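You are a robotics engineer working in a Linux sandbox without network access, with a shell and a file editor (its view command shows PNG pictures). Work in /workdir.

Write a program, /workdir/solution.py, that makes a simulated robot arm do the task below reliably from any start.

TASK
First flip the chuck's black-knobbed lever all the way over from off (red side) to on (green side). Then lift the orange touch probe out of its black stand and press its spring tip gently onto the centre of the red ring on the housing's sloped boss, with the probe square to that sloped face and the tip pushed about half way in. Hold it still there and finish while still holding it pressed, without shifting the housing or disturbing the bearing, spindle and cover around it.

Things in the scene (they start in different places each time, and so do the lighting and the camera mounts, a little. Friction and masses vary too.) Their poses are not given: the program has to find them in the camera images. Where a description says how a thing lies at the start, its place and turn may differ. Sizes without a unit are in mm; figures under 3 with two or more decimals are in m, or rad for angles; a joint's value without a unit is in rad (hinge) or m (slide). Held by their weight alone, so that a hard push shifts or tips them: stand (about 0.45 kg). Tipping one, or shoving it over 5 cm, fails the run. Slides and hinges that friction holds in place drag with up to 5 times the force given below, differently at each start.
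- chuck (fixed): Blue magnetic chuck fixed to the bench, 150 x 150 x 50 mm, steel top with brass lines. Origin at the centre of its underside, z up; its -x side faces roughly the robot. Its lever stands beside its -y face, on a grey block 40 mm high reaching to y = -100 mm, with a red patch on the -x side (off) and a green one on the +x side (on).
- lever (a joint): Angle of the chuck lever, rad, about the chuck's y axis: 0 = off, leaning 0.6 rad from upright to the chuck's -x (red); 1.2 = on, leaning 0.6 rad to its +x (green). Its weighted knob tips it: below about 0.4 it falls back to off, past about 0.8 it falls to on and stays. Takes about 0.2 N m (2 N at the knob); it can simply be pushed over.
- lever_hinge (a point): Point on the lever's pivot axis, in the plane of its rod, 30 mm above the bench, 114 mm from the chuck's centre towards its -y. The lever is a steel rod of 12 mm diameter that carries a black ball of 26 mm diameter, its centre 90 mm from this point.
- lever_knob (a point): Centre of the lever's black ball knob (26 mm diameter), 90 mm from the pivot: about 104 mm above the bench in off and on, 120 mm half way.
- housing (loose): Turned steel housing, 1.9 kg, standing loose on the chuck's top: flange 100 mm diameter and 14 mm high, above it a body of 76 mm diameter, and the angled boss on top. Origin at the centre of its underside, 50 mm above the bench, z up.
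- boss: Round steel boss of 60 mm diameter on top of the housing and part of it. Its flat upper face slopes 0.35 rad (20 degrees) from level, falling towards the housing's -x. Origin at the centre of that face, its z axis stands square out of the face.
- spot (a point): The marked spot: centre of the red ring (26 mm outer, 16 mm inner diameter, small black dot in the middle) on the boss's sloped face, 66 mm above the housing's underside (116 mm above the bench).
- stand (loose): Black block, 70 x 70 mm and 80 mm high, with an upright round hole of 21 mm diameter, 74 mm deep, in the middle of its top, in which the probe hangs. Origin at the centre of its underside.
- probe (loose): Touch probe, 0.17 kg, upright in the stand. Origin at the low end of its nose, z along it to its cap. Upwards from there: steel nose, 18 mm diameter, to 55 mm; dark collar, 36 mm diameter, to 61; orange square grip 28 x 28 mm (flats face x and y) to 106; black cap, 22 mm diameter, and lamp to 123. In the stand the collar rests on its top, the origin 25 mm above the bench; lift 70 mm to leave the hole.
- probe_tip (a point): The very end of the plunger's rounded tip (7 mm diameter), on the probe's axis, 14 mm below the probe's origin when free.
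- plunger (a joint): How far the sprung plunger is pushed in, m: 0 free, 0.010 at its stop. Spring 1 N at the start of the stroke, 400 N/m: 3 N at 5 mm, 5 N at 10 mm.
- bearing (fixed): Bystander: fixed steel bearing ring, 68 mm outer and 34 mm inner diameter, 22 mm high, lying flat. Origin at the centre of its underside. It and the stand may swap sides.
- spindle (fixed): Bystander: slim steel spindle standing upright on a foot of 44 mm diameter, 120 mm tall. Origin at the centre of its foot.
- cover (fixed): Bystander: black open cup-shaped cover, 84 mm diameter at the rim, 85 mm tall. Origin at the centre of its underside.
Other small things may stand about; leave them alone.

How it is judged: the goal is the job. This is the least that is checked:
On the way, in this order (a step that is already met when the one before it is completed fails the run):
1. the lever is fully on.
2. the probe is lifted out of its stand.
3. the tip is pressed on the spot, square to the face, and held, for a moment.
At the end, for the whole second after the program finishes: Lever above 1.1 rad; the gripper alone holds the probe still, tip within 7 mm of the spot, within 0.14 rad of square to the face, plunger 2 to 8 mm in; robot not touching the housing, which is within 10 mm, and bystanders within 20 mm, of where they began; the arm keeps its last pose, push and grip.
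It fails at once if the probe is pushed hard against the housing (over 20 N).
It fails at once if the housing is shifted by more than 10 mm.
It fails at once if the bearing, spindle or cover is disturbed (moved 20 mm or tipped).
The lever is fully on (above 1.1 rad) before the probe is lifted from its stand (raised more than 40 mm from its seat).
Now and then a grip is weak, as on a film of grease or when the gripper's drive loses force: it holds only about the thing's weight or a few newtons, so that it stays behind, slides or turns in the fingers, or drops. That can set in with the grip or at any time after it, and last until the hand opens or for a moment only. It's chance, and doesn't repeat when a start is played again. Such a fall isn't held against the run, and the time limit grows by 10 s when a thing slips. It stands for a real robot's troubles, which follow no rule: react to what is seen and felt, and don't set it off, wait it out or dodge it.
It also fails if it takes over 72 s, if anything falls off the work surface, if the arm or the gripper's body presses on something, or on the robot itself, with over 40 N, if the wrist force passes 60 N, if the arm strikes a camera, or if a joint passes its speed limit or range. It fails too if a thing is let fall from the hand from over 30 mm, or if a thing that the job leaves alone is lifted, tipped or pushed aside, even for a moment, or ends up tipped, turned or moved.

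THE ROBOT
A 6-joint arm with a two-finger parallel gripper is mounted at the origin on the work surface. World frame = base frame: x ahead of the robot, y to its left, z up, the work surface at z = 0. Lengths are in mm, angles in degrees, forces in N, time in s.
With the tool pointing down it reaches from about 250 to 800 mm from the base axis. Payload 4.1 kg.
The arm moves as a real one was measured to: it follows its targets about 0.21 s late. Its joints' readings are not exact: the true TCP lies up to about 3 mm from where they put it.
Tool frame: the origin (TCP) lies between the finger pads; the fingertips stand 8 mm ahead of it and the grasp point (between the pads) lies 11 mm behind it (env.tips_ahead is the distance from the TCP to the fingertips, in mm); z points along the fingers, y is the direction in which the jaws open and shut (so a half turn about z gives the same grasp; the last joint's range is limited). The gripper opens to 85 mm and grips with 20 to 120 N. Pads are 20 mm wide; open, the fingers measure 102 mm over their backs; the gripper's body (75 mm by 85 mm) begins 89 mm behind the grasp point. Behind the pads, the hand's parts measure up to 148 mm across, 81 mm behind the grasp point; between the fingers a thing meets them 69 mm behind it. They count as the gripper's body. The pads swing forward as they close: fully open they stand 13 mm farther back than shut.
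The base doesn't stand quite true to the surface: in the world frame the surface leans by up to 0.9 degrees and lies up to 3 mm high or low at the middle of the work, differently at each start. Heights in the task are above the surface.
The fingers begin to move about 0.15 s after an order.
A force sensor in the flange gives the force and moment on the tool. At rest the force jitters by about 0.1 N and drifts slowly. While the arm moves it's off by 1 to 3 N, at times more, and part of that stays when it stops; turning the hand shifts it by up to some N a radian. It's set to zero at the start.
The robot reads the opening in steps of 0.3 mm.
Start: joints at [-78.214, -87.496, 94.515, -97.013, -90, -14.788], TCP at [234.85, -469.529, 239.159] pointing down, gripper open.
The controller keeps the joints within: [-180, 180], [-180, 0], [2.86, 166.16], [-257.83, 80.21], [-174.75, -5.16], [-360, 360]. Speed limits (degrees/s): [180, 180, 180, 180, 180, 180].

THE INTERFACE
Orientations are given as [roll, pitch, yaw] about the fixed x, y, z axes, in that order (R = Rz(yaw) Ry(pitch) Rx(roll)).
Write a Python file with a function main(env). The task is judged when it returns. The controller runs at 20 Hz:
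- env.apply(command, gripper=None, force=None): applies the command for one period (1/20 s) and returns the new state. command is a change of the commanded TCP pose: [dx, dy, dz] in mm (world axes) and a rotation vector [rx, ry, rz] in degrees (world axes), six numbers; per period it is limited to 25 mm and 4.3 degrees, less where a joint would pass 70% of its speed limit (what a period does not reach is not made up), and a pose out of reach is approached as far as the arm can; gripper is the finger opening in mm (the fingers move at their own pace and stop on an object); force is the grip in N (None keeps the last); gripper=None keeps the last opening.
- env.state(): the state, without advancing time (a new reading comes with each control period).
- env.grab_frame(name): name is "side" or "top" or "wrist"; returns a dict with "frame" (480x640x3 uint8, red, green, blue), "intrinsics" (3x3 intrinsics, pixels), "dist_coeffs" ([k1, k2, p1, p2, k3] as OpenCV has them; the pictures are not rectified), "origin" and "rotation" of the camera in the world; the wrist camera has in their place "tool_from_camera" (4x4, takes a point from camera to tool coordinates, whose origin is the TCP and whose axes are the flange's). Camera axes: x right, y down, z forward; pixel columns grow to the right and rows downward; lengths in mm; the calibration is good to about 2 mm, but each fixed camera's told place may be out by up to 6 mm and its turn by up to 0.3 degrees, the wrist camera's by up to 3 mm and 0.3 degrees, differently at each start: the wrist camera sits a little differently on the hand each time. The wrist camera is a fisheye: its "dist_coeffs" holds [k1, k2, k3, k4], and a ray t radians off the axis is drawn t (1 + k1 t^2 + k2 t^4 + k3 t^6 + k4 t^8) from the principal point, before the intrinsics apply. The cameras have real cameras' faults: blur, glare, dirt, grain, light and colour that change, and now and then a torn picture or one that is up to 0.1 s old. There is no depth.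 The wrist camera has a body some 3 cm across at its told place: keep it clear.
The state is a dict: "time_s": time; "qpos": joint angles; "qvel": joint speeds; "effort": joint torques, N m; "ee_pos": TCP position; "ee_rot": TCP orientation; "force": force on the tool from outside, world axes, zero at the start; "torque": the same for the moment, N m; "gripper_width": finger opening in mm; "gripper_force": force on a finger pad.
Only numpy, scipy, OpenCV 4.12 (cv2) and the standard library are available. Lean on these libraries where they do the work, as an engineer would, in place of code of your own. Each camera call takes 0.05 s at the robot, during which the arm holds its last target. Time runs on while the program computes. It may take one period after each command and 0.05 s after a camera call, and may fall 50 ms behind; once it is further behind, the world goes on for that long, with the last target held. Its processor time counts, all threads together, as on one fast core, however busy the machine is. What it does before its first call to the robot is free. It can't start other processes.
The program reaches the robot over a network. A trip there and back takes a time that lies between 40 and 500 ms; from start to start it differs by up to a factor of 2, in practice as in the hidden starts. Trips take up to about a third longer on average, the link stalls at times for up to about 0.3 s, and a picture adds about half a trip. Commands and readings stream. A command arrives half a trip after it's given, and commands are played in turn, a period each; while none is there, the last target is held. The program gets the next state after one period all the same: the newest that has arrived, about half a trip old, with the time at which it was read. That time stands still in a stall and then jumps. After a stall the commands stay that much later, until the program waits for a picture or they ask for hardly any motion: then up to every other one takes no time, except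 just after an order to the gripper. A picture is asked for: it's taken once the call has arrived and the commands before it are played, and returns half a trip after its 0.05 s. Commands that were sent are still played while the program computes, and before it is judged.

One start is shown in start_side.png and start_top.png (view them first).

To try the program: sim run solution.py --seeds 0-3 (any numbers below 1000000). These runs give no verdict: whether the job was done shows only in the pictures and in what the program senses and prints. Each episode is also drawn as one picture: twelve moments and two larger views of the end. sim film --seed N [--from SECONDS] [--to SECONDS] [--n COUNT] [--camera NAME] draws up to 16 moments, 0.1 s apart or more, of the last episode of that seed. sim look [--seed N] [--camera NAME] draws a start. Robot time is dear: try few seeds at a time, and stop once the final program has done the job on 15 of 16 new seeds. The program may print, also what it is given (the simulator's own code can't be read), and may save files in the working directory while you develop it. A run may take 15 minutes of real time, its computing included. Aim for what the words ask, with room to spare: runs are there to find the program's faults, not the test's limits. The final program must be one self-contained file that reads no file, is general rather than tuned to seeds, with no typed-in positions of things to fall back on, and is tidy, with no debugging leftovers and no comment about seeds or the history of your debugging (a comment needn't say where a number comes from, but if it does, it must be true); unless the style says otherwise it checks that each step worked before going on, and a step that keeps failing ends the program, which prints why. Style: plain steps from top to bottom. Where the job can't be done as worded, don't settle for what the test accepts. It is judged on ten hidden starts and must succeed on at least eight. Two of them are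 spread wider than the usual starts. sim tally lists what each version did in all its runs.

View /workdir/start_side.png

View /workdir/start_top.png

```bash
cd /workdir; ls -la; sim --help; sim run --help; sim look --help; sim film --help; nproc; python3 -V
```

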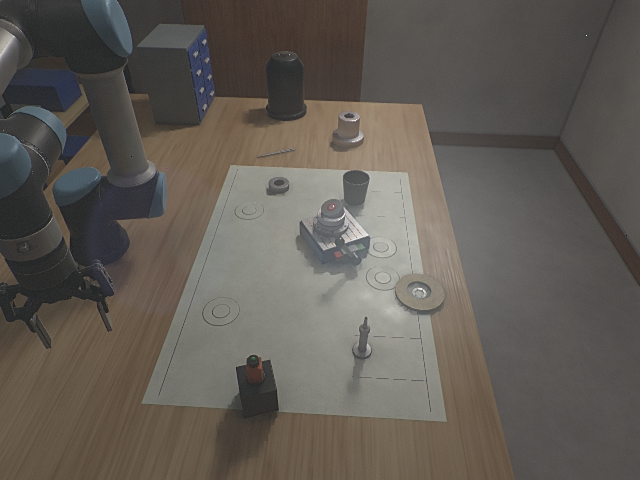

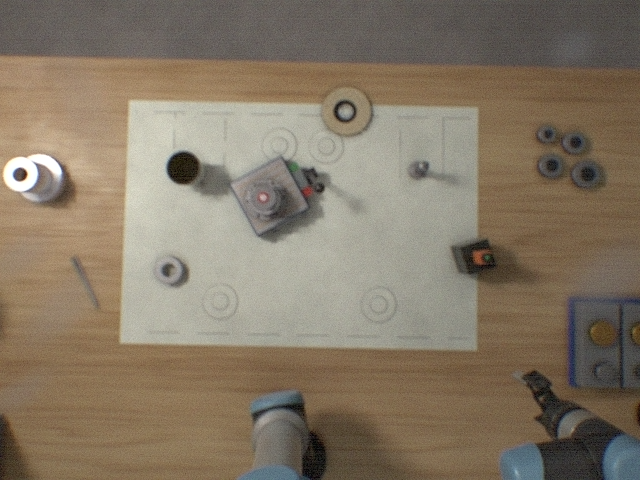

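```text
total 912
drwxr-xr-x  3 agent agent   4096 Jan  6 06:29 .
drwxr-xr-x 23 root  root    4096 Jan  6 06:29 ..
drwxr-xr-x  2 agent agent   4096 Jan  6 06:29 pics
-rw-r--r--  1 agent agent 385809 Jan  1  1970 start_side.png
-rw-r--r--  1 agent agent 531212 Jan  1  1970 start_top.png
usage: sim [-h] {run,look,film,tally} ...

positional arguments:
  {run,look,film,tally}

options:
  -h, --help            show this help message and exit
usage: sim run [-h] [--seeds SEEDS] [--film] program

positional arguments:
  program

options:
  -h, --help     show this help message and exit
  --seeds SEEDS
  --film
usage: sim look [-h] [--seed SEED] [--camera CAMERA]

options:
  -h, --help       show this help message and exit
  --seed SEED
  --camera CAMERA
usage: sim film [-h] [--seed SEED] [--from START] [--to STOP] [--n N]
                [--camera CAMERA]

options:
  -h, --help       show this help message and exit
  --seed SEED
  --from START
  --to STOP
  --n N
  --camera CAMERA
4
Python 3.13.15
```

```bash
cd /workdir; for s in 1 2 3; do sim look --seed $s; done; sim look --seed 1 --camera wrist; ls -la pics; sim tally; python3 -c "import cv2,scipy,numpy;print(cv2.__version__,scipy.__version__,numpy.__version__)"; pip list 2>/dev/null
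```

```text
picture: /workdir/pics/look_1.png
picture: /workdir/pics/look_2.png
picture: /workdir/pics/look_3.png
picture: /workdir/pics/look_4.png
total 1588
drwxr-xr-x 2 agent agent   4096 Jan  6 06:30 .
drwxr-xr-x 3 agent agent   4096 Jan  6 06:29 ..
-rw-r--r-- 1 agent agent 423494 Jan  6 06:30 look_1.png
-rw-r--r-- 1 agent agent 420467 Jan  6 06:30 look_2.png
-rw-r--r-- 1 agent agent 447558 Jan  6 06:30 look_3.png
-rw-r--r-- 1 agent agent 318368 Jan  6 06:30 look_4.png
no runs yet
4.12.0 1.16.1 2.3.5
```

View /workdir/pics/look_1.png

View /workdir/pics/look_4.png

```bash
cd /workdir; for s in $(seq 0 15); do sim look --seed $s --camera top; done; ls pics
```

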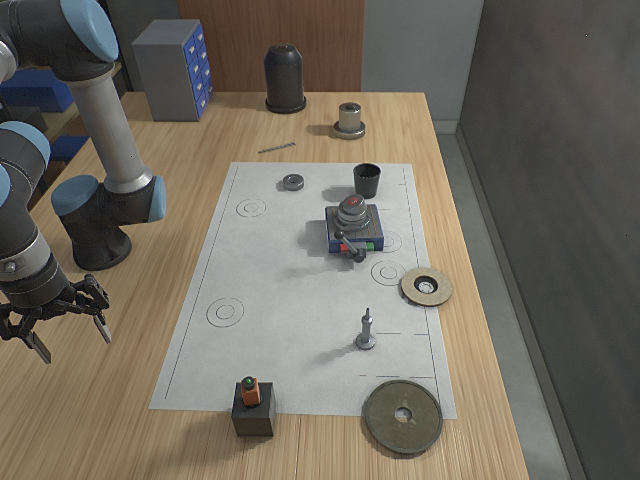

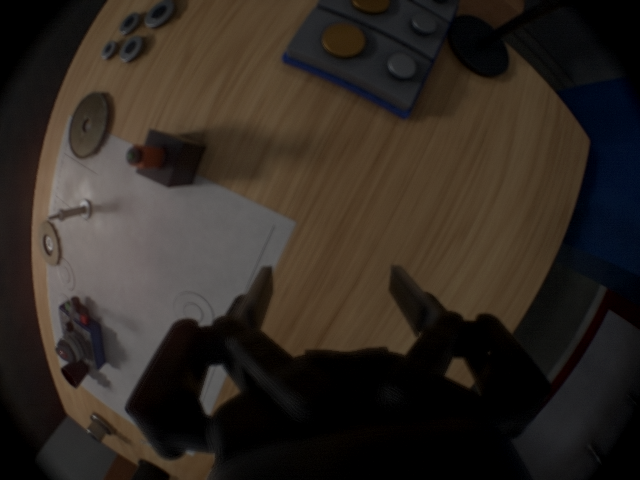

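```text
picture: /workdir/pics/look_5.png
picture: /workdir/pics/look_6.png
picture: /workdir/pics/look_7.png
picture: /workdir/pics/look_8.png
picture: /workdir/pics/look_9.png
picture: /workdir/pics/look_10.png
picture: /workdir/pics/look_11.png
picture: /workdir/pics/look_12.png
picture: /workdir/pics/look_13.png
picture: /workdir/pics/look_14.png
picture: /workdir/pics/look_15.png
picture: /workdir/pics/look_16.png
picture: /workdir/pics/look_17.png
picture: /workdir/pics/look_18.png
picture: /workdir/pics/look_19.png
picture: /workdir/pics/look_20.png
look_1.png
look_10.png
look_11.png
look_12.png
look_13.png
look_14.png
look_15.png
look_16.png
look_17.png
look_18.png
look_19.png
look_2.png
look_20.png
look_3.png
look_4.png
look_5.png
look_6.png
look_7.png
look_8.png
look_9.png
```

```bash
cd /workdir; cat > mont.py <<'E'
import cv2,sys,numpy as np
def mont(ims,cols,out=None):
    h,w=ims[0].shape[:2]
    ims=[cv2.resize(i,(w,h)) for i in ims]
    while len(ims)%cols: ims.append(np.zeros_like(ims[0]))
    m=np.vstack([np.hstack(ims[i:i+cols]) for i in range(0,len(ims),cols)])
    if out: cv2.imwrite(out,m)
    return m
E
python3 -c "
from mont import *
mont([cv2.imread(f'pics/look_{i}.png')[50:400,70:570] for i in range(5,21)],4,'m.png')"
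```

View /workdir/m.png

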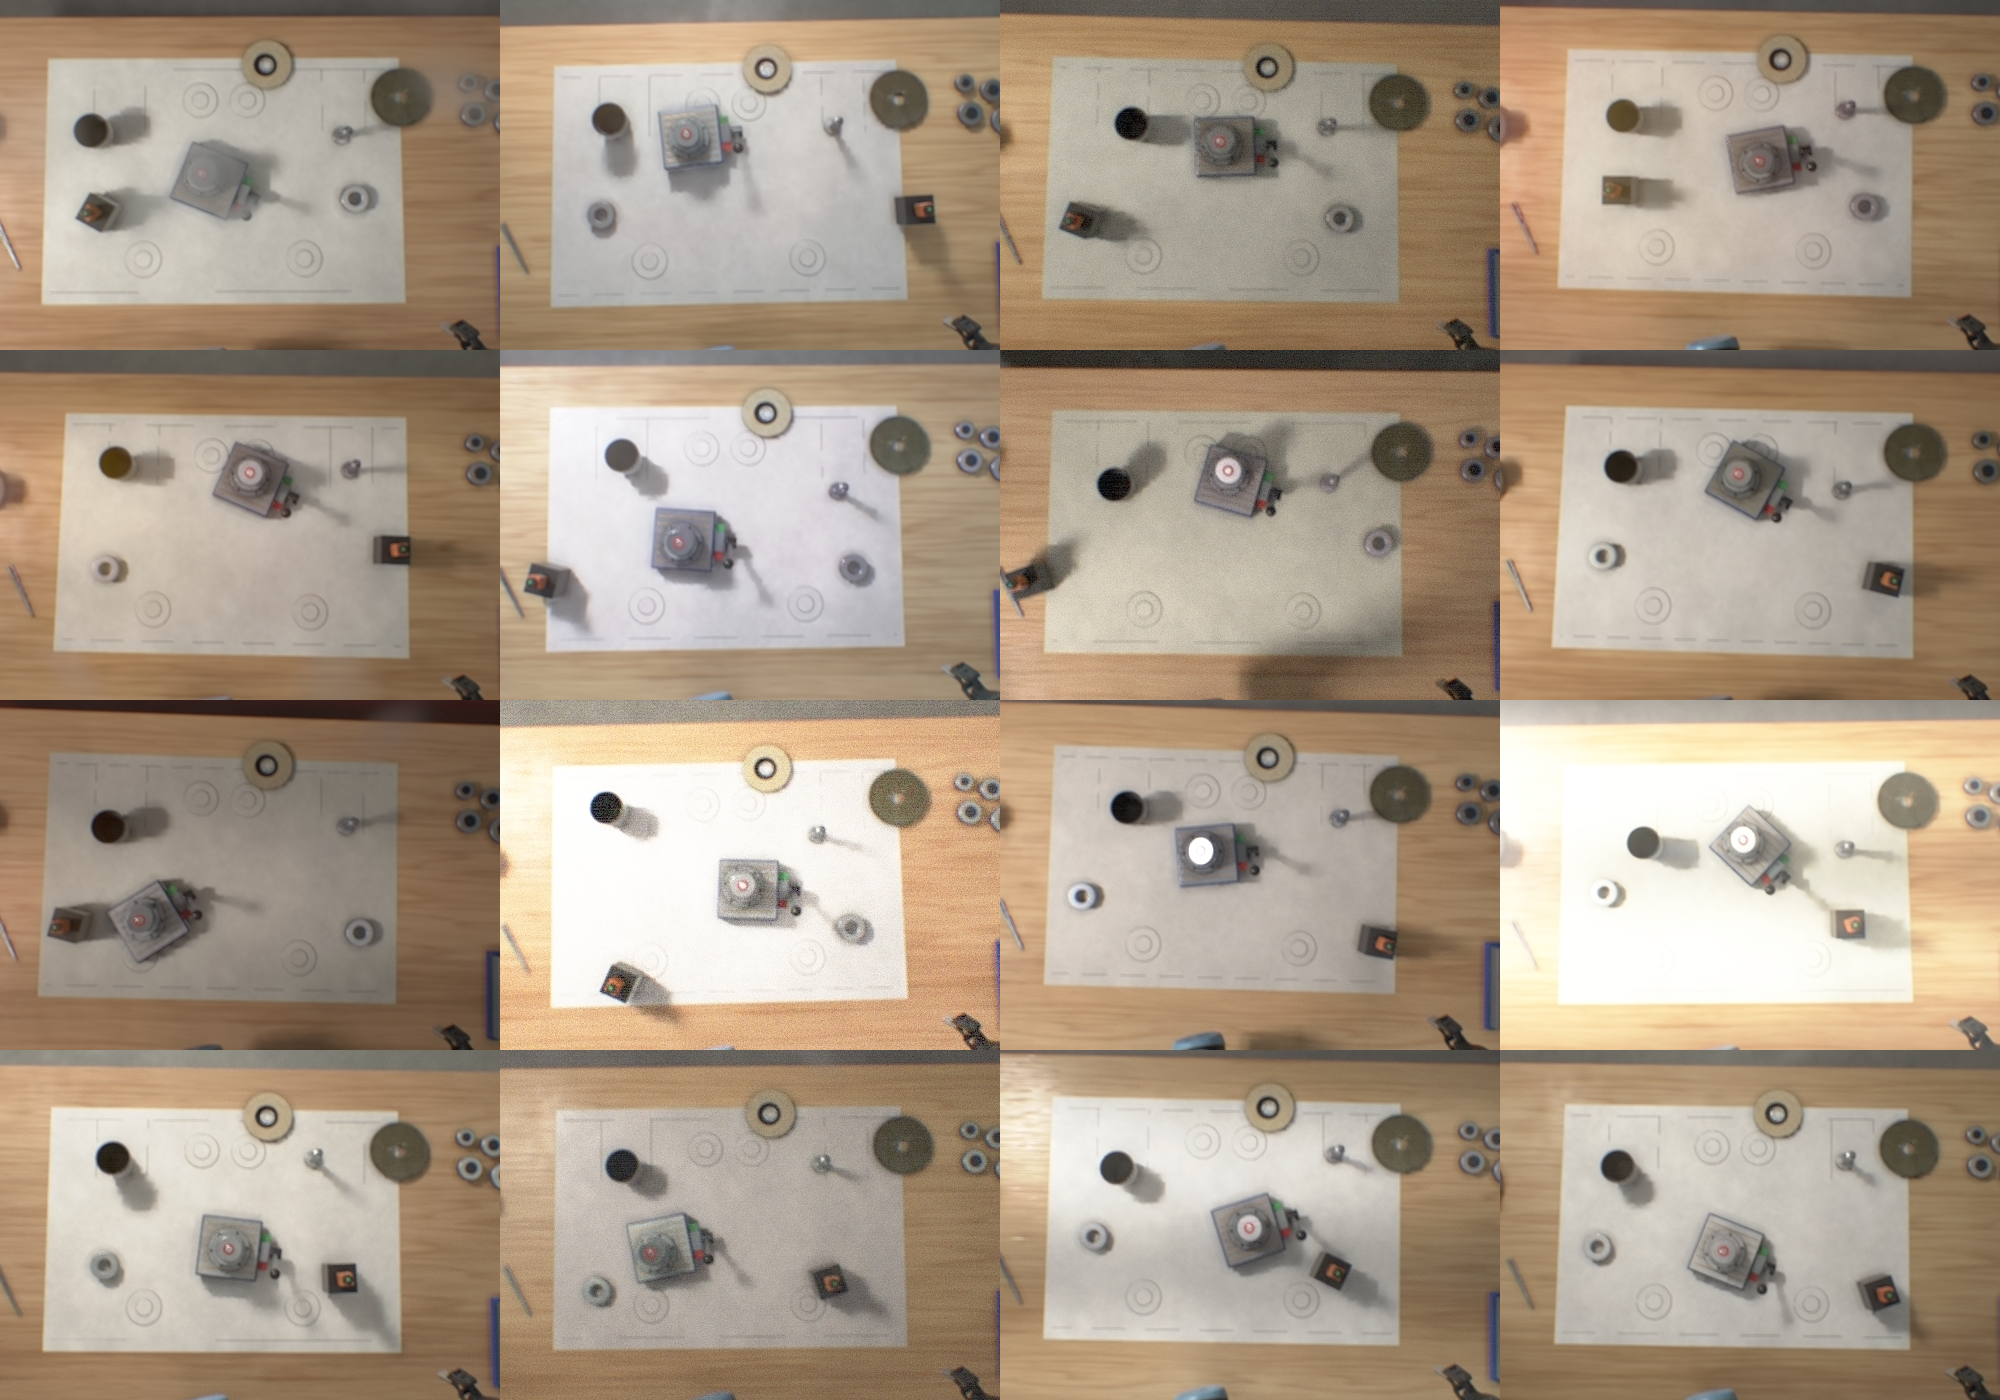

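```bash
cd /workdir; mkdir -p data; cat > p0.py <<'E'
import numpy as np, pickle, time, os
def main(env):
    np.set_printoptions(precision=4,suppress=True,linewidth=150)
    print(env.state(), env.tips_ahead, [a for a in dir(env) if not a.startswith('_')])
    d={}
    for n in ('top','side','wrist'):
        f=env.grab_frame(n); d[n]=f
        print(n,{k:v for k,v in f.items() if k!='frame'}, env.state()['time_s'])
    pickle.dump(d,open('data/p0_%d.pkl'%len(os.listdir('data')),'wb'))
    for i in range(30):
        s=env.apply([0,0,5 if i<10 else 0,0,0,0]); print(round(s['time_s'],3),np.array(s['ee_pos']),np.array(s['force']))
E
sim run p0.py --seeds 0
```

```text
seed 0: ran (3.49 s)
  peaks (forces smoothed over 0.04 s; joint_speed as a share of its limit): {'wrist_N': 0.53, 'joint_speed': 0.08}
  printed:
    {'time_s': 0.0, 'qpos': array([-78.2142, -87.4962,  94.5153, -97.0132, -90.0002, -14.7885]), 'qvel': array([ 0.0101, -0.0414, -0.1011, -0.0284, -0.1115,  0.0136]), 'effort': array([ -0.1498, -24.5212, -23.0081,  -2.5482,  -0.012 ,   0.0064]), 'ee_pos': array([ 234.8521, -469.5267,  239.1547]), 'ee_rot': array([-179.9987,    0.0058,  -63.4257]), 'force': array([0., 0., 0.]), 'torque': array([-0.0001, -0.0013,  0.0008]), 'gripper_force': 0.0, 'gripper_width': 85.50500000000001} 8.0 ['Unreachable', 'apply', 'grab_frame', 'state', 'tips_ahead']
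    top {'intrinsics': array([[493.69,   0.  , 316.42],
           [  0.  , 493.69, 217.2 ],
           [  0.  ,   0.  ,   1.  ]]), 'dist_coeffs': array([0., 0., 0., 0., 0.]), 'origin': array([ 517.3267,  -62.8839, 1246.9856]), 'rotation': array([-175.623 ,    0.3577,  -90.4213])} 0.15
    side {'intrinsics': array([[457.7533,   0.    , 319.5   ],
           [  0.    , 457.7533, 239.5   ],
           [  0.    ,   0.    ,   1.    ]]), 'dist_coeffs': array([-0.,  0.,  0.,  0.,  0.]), 'origin': array([ 658.5862, -901.5932,  852.2277]), 'rotation': array([-131.7026,   -0.3803,    3.8752])} 0.3833
    wrist {'intrinsics': array([[265.145,   0.   , 315.96 ],
           [  0.   , 265.475, 238.75 ],
           [  0.   ,   0.   ,   1.   ]]), 'dist_coeffs': array([-0.0184, -0.0012, -0.0013,  0.    ]), 'tool_from_camera': array([[   0.0016,   -0.9713,   -0.2378,   71.6317],
           [   1.    ,    0.0016,    0.0003,  -12.8896],
           [   0.0001,   -0.2378,    0.9713, -180.8563],
           [   0.    ,    0.    ,    0.    ,    1.    ]])} 0.5667
    0.617 [ 234.8521 -469.5267  239.1547] [ 0.0707 -0.1447  0.1223]
    0.658 [ 234.8465 -469.5295  239.1547] [-0.1103 -0.0574 -0.0093]
    0.717 [ 234.8523 -469.5273  239.1594] [-0.0198 -0.0082 -0.0821]
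    0.758 [ 234.8377 -469.4573  239.3787] [-0.4961 -0.2859 -0.4615]
    0.808 [ 234.8315 -469.4277  240.5762] [-0.5484 -0.1115 -0.8244]
    0.85 [ 234.8278 -469.4396  242.4393] [ 0.2837 -0.5709 -0.5514]
    0.917 [ 234.8425 -469.5101  246.5786] [-0.2449 -0.3202 -1.8624]
    0.975 [ 234.8578 -469.554   250.9495] [-0.8597  0.163  -1.1134]
    1.0 [ 234.8651 -469.5889  252.9459] [-0.023   0.4327 -1.4004]
    1.067 [ 234.8712 -469.6179  258.3199] [-0.3272  0.9074 -0.7121]
    1.117 [ 234.8734 -469.6286  262.6016] [-0.8549  0.7863 -1.2581]
    1.175 [ 234.8772 -469.6469  267.8631] [-0.0388 -0.3565 -0.6913]
    1.2 [ 234.8791 -469.656   270.1941] [ 0.79    1.1224 -1.3304]
    1.267 [ 234.8876 -469.6964  276.4727] [-0.4894  0.2827 -0.1059]
    1.308 [ 234.897  -469.7416  279.9214] [-1.6554  0.6852 -0.3872]
    1.367 [ 234.8968 -469.7405  283.4784] [-0.5584  1.4375 -0.8037]
    1.417 [ 234.8873 -469.6953  285.4791] [-0.4793  0.834  -1.167 ]
    1.45 [ 234.8814 -469.6671  286.4131] [-0.0646 -0.0598 -0.4962]
    1.5 [ 234.8718 -469.6211  287.4048] [-0.0648  0.73   -0.7469]
    1.567 [ 234.8639 -469.5831  288.2033] [-0.6321  0.2047 -0.6803]
    1.592 [ 234.8619 -469.5735  288.3911] [-0.3543  0.5115 -0.4279]
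    1.675 [ 234.8572 -469.5508  288.8026] [-0.0533  0.481  -0.9196]
    1.7 [ 234.8564 -469.547   288.8766] [-0.0194  0.3687 -0.986 ]
    1.775 [ 234.8535 -469.5633  289.0273] [ 0.1056  0.8182 -1.0372]
    1.808 [ 234.8547 -469.5391  289.0577] [ 0.2094  0.5658 -1.153 ]
    1.867 [ 234.8532 -469.5318  289.0976] [ 0.2911  0.4736 -1.0579]
    1.917 [ 234.8524 -469.5282  289.12  ] [ 0.3515  0.3677 -1.0847]
    1.967 [ 234.8524 -469.5281  289.1341] [ 0.3781  0.4918 -1.1125]
    2.017 [ 234.8524 -469.5281  289.1435] [ 0.2642  0.5975 -1.1009]
    2.067 [ 234.8468 -469.5309  289.1529] [ 0.4117  0.4378 -1.3293]
seed 0 drawn, picture: /workdir/pics/film_1_0.png
1 run
```

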